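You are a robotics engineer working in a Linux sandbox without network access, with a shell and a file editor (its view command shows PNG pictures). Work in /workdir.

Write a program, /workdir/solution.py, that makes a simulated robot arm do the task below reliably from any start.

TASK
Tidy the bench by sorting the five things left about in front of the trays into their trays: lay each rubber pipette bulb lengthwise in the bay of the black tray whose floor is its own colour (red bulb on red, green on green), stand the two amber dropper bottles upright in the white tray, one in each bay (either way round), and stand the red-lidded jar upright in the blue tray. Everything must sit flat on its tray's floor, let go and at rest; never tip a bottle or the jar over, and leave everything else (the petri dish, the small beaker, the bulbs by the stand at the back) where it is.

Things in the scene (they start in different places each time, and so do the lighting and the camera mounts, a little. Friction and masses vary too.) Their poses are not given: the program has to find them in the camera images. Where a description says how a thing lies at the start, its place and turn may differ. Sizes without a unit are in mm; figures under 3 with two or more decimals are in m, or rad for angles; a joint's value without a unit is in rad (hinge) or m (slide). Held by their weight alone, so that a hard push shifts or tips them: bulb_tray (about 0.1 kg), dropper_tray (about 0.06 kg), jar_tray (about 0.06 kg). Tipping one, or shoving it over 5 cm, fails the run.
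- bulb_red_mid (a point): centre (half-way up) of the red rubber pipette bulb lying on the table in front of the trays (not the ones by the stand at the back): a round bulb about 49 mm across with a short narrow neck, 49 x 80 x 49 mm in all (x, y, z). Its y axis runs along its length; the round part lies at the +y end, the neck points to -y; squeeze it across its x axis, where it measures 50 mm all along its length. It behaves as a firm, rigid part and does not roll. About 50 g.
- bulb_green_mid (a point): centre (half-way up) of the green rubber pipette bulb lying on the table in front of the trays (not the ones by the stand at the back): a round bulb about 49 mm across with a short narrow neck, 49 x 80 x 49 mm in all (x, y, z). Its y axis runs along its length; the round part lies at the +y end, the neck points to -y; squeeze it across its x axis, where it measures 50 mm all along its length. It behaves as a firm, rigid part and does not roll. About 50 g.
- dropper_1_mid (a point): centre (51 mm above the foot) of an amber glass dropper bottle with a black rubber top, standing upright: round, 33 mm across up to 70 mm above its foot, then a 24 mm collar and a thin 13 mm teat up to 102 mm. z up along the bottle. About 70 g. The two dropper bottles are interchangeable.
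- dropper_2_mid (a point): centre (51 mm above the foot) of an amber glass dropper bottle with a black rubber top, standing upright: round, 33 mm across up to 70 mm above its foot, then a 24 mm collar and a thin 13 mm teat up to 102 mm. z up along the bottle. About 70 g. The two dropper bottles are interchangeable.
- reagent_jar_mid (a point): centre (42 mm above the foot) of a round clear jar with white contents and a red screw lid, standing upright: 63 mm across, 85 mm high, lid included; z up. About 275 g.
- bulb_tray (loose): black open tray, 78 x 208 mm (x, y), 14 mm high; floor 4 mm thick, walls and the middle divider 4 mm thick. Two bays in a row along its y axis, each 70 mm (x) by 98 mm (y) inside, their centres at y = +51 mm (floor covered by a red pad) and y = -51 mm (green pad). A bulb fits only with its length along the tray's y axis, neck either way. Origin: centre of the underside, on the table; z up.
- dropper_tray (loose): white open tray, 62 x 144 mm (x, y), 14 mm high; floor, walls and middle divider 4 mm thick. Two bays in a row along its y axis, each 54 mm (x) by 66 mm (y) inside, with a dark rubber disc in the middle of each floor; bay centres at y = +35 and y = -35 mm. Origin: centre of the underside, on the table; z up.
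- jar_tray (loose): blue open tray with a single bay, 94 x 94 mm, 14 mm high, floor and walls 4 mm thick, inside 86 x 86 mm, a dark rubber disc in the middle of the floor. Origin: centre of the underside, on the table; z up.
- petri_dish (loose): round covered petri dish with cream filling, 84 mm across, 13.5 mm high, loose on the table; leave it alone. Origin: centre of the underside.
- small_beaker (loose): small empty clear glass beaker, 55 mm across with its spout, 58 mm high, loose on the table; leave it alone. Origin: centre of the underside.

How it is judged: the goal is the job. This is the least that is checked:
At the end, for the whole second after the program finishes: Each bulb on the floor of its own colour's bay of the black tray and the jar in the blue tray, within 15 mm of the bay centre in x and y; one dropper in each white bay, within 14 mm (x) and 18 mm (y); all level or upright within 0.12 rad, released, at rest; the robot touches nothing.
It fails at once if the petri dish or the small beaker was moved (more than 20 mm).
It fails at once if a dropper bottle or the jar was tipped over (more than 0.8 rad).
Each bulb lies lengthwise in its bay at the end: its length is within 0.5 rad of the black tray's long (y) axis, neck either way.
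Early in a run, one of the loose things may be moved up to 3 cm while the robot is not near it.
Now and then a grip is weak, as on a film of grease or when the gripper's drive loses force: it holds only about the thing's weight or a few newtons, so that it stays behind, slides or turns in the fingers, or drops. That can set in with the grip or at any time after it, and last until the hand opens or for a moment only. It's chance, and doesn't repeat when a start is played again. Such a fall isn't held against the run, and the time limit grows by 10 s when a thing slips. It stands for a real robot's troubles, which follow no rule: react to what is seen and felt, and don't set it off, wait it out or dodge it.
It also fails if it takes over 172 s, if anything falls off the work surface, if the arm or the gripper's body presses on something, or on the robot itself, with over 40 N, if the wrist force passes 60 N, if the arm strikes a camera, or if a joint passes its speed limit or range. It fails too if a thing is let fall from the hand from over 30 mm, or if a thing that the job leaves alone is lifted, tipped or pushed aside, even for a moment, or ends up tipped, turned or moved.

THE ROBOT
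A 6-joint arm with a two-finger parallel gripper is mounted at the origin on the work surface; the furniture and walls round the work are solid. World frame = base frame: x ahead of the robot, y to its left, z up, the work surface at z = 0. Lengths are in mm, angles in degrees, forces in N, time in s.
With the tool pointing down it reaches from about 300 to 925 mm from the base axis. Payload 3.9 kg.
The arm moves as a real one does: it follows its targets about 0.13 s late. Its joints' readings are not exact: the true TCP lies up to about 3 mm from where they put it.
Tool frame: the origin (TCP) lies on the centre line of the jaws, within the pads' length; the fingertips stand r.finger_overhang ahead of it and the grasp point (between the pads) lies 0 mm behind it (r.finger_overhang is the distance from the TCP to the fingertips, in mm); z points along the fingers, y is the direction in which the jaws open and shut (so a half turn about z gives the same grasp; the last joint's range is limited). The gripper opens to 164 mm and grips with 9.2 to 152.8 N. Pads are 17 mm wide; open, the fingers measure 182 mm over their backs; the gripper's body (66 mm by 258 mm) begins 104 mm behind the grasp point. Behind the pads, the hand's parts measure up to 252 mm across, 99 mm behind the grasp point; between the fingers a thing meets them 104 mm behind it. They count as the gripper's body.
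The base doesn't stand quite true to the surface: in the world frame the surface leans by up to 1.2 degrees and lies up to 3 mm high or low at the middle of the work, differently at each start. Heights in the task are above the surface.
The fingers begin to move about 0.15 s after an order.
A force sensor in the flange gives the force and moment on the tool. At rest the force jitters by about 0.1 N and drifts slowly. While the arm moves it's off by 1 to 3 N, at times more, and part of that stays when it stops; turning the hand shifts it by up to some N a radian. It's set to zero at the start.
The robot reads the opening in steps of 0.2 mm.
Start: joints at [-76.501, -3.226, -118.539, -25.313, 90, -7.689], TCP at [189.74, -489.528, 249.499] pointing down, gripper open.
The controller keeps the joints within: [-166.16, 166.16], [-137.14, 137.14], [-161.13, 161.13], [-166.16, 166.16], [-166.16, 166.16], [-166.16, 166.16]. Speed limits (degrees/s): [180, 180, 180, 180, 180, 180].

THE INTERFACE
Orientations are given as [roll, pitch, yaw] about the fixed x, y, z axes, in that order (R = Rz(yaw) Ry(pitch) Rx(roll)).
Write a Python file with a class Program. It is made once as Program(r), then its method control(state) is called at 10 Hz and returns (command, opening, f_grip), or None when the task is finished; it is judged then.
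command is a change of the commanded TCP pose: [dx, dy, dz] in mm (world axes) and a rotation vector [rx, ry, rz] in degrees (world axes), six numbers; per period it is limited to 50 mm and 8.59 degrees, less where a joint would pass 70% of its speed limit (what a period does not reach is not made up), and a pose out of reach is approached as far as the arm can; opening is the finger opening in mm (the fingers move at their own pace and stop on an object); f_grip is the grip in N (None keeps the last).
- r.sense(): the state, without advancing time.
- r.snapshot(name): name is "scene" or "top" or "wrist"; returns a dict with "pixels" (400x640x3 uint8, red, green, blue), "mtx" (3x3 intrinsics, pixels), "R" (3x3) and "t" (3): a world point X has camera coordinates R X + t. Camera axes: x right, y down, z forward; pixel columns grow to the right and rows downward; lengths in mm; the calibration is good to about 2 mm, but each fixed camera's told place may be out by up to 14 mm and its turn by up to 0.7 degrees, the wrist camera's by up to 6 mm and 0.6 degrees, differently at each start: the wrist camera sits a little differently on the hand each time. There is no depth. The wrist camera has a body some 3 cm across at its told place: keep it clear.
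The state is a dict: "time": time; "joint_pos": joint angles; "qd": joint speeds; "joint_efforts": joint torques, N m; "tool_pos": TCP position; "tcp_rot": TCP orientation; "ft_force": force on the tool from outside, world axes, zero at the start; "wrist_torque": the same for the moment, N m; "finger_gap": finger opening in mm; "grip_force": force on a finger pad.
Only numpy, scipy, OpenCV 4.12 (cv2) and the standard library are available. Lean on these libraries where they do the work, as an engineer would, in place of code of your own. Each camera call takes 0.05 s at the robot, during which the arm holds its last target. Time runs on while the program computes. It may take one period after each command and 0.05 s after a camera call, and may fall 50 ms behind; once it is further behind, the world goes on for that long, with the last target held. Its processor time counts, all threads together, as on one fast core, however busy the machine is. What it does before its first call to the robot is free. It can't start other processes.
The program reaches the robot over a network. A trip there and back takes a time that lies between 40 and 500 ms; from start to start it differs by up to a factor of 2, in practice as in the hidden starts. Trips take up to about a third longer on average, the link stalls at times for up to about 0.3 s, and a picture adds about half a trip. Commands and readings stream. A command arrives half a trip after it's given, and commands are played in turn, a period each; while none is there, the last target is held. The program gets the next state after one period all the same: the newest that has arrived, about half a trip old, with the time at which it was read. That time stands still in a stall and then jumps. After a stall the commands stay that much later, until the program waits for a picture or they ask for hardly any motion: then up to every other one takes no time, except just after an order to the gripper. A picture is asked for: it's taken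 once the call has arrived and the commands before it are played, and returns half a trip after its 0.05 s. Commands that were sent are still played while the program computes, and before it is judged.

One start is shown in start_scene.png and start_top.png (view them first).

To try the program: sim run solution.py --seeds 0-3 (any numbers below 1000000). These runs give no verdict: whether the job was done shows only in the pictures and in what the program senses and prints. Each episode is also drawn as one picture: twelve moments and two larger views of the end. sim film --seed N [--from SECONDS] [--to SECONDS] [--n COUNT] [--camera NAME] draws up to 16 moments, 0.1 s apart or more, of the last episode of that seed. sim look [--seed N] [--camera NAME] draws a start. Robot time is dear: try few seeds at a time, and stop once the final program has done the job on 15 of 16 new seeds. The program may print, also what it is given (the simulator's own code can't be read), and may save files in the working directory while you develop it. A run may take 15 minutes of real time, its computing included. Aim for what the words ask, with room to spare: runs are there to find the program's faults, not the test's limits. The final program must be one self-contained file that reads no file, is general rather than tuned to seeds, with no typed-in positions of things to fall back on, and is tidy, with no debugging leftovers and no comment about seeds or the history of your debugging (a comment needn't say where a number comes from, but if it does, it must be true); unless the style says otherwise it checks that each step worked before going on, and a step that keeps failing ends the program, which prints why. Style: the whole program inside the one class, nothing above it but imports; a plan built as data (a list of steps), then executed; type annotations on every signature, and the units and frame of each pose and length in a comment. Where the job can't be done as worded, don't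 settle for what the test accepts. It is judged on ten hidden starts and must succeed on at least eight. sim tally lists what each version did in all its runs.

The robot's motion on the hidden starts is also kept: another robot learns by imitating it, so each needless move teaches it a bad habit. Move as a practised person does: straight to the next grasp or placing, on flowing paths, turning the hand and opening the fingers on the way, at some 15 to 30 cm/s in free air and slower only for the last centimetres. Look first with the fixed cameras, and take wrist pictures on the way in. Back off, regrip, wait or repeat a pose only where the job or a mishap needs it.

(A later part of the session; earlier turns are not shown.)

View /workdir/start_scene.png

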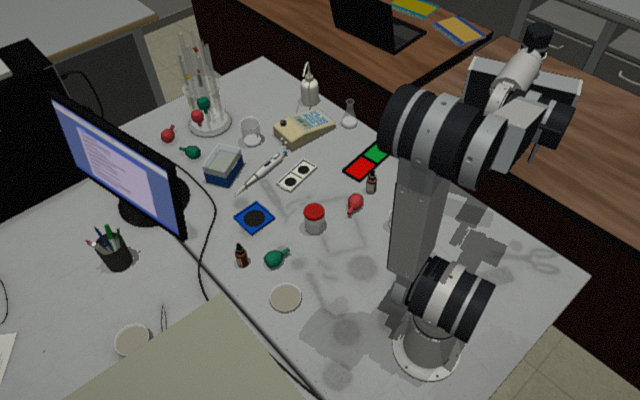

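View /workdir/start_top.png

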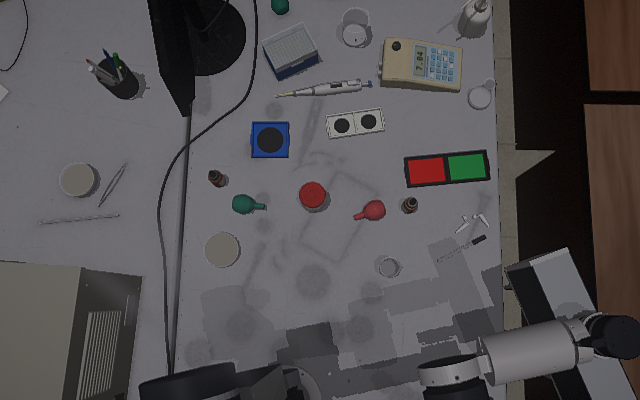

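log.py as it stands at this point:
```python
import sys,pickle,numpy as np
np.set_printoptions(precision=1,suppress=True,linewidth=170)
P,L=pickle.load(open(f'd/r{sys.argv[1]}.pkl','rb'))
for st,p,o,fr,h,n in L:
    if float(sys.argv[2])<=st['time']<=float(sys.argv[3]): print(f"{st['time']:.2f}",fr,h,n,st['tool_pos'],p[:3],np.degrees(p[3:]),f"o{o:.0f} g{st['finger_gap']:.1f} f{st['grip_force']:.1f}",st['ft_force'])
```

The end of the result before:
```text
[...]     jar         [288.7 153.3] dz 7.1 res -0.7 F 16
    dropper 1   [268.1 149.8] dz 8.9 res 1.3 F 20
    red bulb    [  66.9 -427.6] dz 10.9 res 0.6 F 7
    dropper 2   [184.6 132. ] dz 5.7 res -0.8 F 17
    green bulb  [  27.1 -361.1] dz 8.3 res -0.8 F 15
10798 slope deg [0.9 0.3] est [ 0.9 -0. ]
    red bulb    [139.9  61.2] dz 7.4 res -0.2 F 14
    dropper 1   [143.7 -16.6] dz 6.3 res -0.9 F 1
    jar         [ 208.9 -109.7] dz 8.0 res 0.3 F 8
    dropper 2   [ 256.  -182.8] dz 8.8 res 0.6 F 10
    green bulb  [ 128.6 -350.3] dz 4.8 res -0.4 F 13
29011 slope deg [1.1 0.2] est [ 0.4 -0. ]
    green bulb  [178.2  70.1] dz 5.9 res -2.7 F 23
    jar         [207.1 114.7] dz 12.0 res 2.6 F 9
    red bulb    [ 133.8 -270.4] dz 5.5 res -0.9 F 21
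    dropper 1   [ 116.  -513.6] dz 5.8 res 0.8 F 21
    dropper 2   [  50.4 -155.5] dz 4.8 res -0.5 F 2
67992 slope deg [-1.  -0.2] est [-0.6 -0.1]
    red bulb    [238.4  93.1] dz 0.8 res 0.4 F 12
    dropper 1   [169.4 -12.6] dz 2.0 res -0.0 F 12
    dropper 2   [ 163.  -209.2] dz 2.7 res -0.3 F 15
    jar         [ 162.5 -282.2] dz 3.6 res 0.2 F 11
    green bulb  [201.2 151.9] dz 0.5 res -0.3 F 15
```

```bash
cd /workdir && python3 log.py 29011 0 60 | grep -A4 -B3 " jar " | cut -c1-150
```

```bash
cd /workdir && cat > ends.py <<'E'
import sys,cv2,numpy as np,glob,os
ims=[]
for s in sys.argv[1:]:
    f=max(glob.glob(f'pics/film_*_{s}.png'),key=os.path.getmtime)
    im=cv2.imread(f)[675:,600:]; im=cv2.resize(im[20:320,130:530],None,fx=2,fy=2,interpolation=cv2.INTER_CUBIC); cv2.putText(im,s,(5,30),0,1,(0,0,255),2); ims.append(im)
while len(ims)%2: ims.append(ims[0]*0)
cv2.imwrite('e.png',np.vstack([np.hstack(ims[i:i+2]) for i in range(0,len(ims),2)]))
E
python3 ends.py 30 31 32 33
```

View /workdir/e.png

```text
10.28 _grasp None 5 [480.  -77.   50.9] [479.8 -76.9  49.5] [-63.5] o0 g85.1 f0.0 [-0.1 -0.4  0.5]
10.38 _grasp None 5 [480.  -77.1  50.4] [479.8 -76.9  49.5] [-63.5] o0 g81.8 f0.0 [ 0.1 -0.   0.4]
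10.47 _grasp None 5 [480.1 -77.2  50.3] [479.8 -76.9  49.5] [-63.5] o0 g68.8 f0.0 [ 0.3 -0.   0.4]
10.57 _carry jar 5 [480.1 -77.3  50.3] [479.8 -76.9  53.6] [-63.5] o0 g62.7 f11.9 [-0.4  0.3  1.5]
10.67 _carry jar 5 [480.1 -77.3  50.3] [479.8 -76.9  66.1] [-63.5] o0 g62.7 f11.9 [-0.6  0.4  2.2]
10.78 _carry jar 5 [479.8 -77.3  50.4] [479.8 -76.9  86.8] [-63.5] o0 g62.7 f11.9 [ 1.2 -0.2 -3.3]
10.87 _carry jar 5 [478.1 -76.7  52.6] [483.7 -74.8 107.6] [-62.4] o0 g62.7 f11.9 [ 0.1 -0.5 -6.5]
10.97 _carry jar 5 [478.  -76.8  63.8] [495.3 -68.3 120. ] [-59.3] o0 g62.7 f11.9 [ 0.3  0.3 -6.5]
11.07 _carry jar 5 [479.  -76.9  81.5] [514.7 -57.7 124.1] [-54.2] o0 g62.7 f11.9 [ 0.2 -0.6 -4.9]
11.18 _carry jar 5 [483.4 -75.2 100.6] [538.  -44.8 124.1] [-48.] o0 g62.7 f11.9 [-0.3 -2.  -2.3]
11.28 _carry jar 5 [493.8 -69.9 114.5] [561.2 -32.  124.1] [-41.8] o0 g62.7 f11.9 [-2.9 -1.8 -2.6]
11.37 _carry jar 5 [509.3 -61.7 121.5] [584.5 -19.2 124.1] [-35.6] o0 g62.7 f11.9 [-1.8 -1.7 -2.6]
11.47 _carry jar 5 [532.2 -49.2 123.9] [607.7  -6.4 124.1] [-29.4] o0 g62.7 f11.9 [ 0.8 -0.6 -3.5]
11.57 _carry jar 5 [553.  -37.7 124.2] [631.    6.5 124.1] [-23.2] o0 g62.7 f11.9 [ 1.  -0.2 -3.8]
11.68 _carry jar 5 [578.  -23.9 124.2] [654.2  19.3 124.1] [-17.] o0 g62.7 f11.9 [ 1.7  0.1 -4.2]
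11.78 _carry jar 5 [601.3 -11.1 124.2] [673.6  30.  124.1] [-11.8] o0 g62.7 f11.9 [ 1.1  0.  -4.4]
11.86 _carry jar 5 [620.7  -0.5 124.1] [685.2  36.4 124.1] [-8.7] o0 g62.7 f11.9 [ 0.7  0.2 -4. ]
11.97 _carry jar 5 [647.3  14.2 124.1] [689.1  38.5 124.1] [-7.7] o0 g62.7 f11.9 [ 1.5 -0.3 -4.9]
12.07 _set_down jar 6 [666.6  25.  124. ] [688.7  38.4 121. ] [-7.7] o0 g62.1 f12.0 [ 2.8  1.  -4.4]
12.36 _set_down jar 6 [687.6  37.  124.1] [687.8  38.  111.8] [-7.7] o0 g62.1 f12.0 [ 2.3  0.6 -3.7]
12.47 _set_down jar 6 [688.3  37.5 123.8] [686.9  37.7  96.3] [-7.7] o0 g62.1 f12.0 [ 1.   0.8 -4.1]
12.56 _set_down jar 6 [689.3  37.5 122. ] [686.5  37.5  80.8] [-7.7] o0 g62.1 f12.0 [ 2.3  0.3 -1.4]
12.67 _set_down jar 6 [688.9  37.6 112.9] [686.5  37.5  70.1] [-7.7] o0 g62.1 f12.0 [ 2.4  0.7 -1.9]
12.76 _set_down jar 6 [687.8  37.7 100. ] [686.5  37.5  64.4] [-7.7] o0 g62.1 f12.0 [ 2.5  0.8 -3. ]
12.86 _set_down jar 6 [686.8  37.6  85.3] [686.5  37.5  61.7] [-7.7] o0 g62.1 f12.0 [ 2.2  1.1 -5.1]
12.97 _set_down jar 6 [686.4  37.7  73. ] [686.5  37.5  60.4] [-7.7] o0 g62.1 f12.0 [ 2.2  0.5 -4. ]
13.07 _set_down jar 6 [686.4  37.7  66.5] [686.5  37.5  59.6] [-7.7] o0 g62.1 f12.0 [ 2.3  0.3 -3.7]
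13.17 _set_down jar 6 [686.6  37.6  63.3] [686.5  37.5  58.8] [-7.7] o0 g62.1 f12.0 [ 2.2  0.4 -3.3]
13.26 _set_down None 6 [687.2  37.4  62.3] [686.5  37.5  61.8] [-7.7] o77 g62.1 f12.0 [1.6 0.5 2. ]
13.37 _set_down None 6 [688.   37.2  62.1] [686.5  37.5  61.8] [-7.7] o77 g62.1 f12.0 [0.3 0.8 9.3]
13.47 _set_down None 6 [688.4  37.2  62.2] [686.5  37.5  61.8] [-7.7] o77 g62.1 f12.0 [-0.2  1.1  8.9]
13.57 _set_down None 6 [687.5  37.2  62. ] [686.5  37.5  61.8] [-7.7] o77 g65.3 f0.0 [ 1.7  0.7 -0.1]
```

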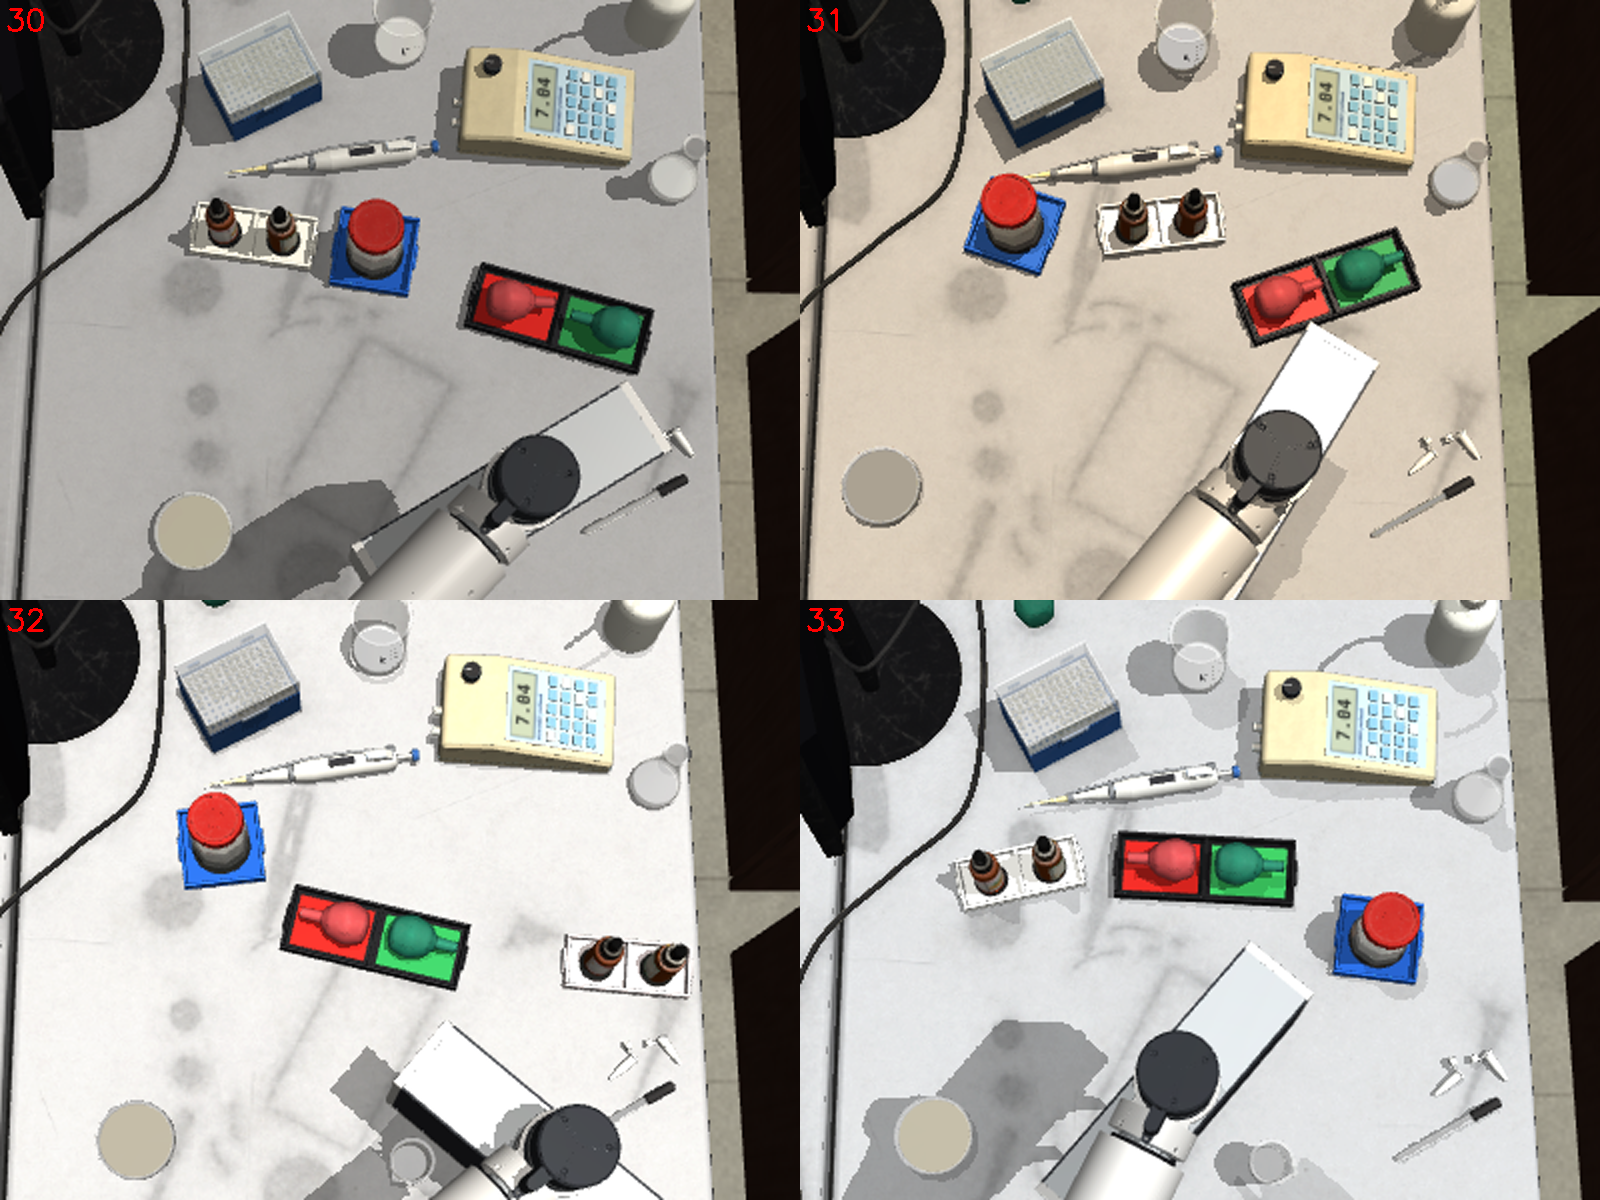

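```bash
cd /workdir && sim run solution.py --seeds 34-39 && python3 ends.py 34 35 36 37 38 39
```

View /workdir/e.png

```text
seed 34: ran (45.18 s, 0.49 s of it while the program computed)
  peaks (forces smoothed over 0.04 s; joint_speed as a share of its limit): {'wrist_N': 20.72, 'joint_speed': 0.43}
  printed:
    Done: all five things have been seen in their bays.
seed 35: ran (45.58 s, 0.51 s of it while the program computed)
  peaks (forces smoothed over 0.04 s; joint_speed as a share of its limit): {'wrist_N': 15.52, 'joint_speed': 0.44}
  printed:
    At 4.7 s the red bulb slipped in the fingers.
    Done: all five things have been seen in their bays.
seed 36: ran (42.89 s, 0.47 s of it while the program computed)
  peaks (forces smoothed over 0.04 s; joint_speed as a share of its limit): {'wrist_N': 14.2, 'joint_speed': 0.35}
  printed:
    Done: all five things have been seen in their bays.
seed 37: ran (40.85 s, 0.5 s of it while the program computed)
  peaks (forces smoothed over 0.04 s; joint_speed as a share of its limit): {'wrist_N': 18.58, 'joint_speed': 0.42}
  printed:
    Done: all five things have been seen in their bays.
seed 38: ran (42.75 s, 0.45 s of it while the program computed)
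  peaks (forces smoothed over 0.04 s; joint_speed as a share of its limit): {'wrist_N': 15.84, 'joint_speed': 0.4}
  printed:
    Done: all five things have been seen in their bays.
seed 39: ran (44.79 s, 0.47 s of it while the program computed)
  peaks (forces smoothed over 0.04 s; joint_speed as a share of its limit): {'wrist_N': 19.55, 'joint_speed': 0.45}
  printed:
    Done: all five things have been seen in their bays.
seed 34 drawn, picture: /workdir/pics/film_41_34.png
seed 35 drawn, picture: /workdir/pics/film_41_35.png
seed 36 drawn, picture: /workdir/pics/film_41_36.png
seed 37 drawn, picture: /workdir/pics/film_41_37.png
seed 38 drawn, picture: /workdir/pics/film_41_38.png
seed 39 drawn, picture: /workdir/pics/film_41_39.png
6 run
```

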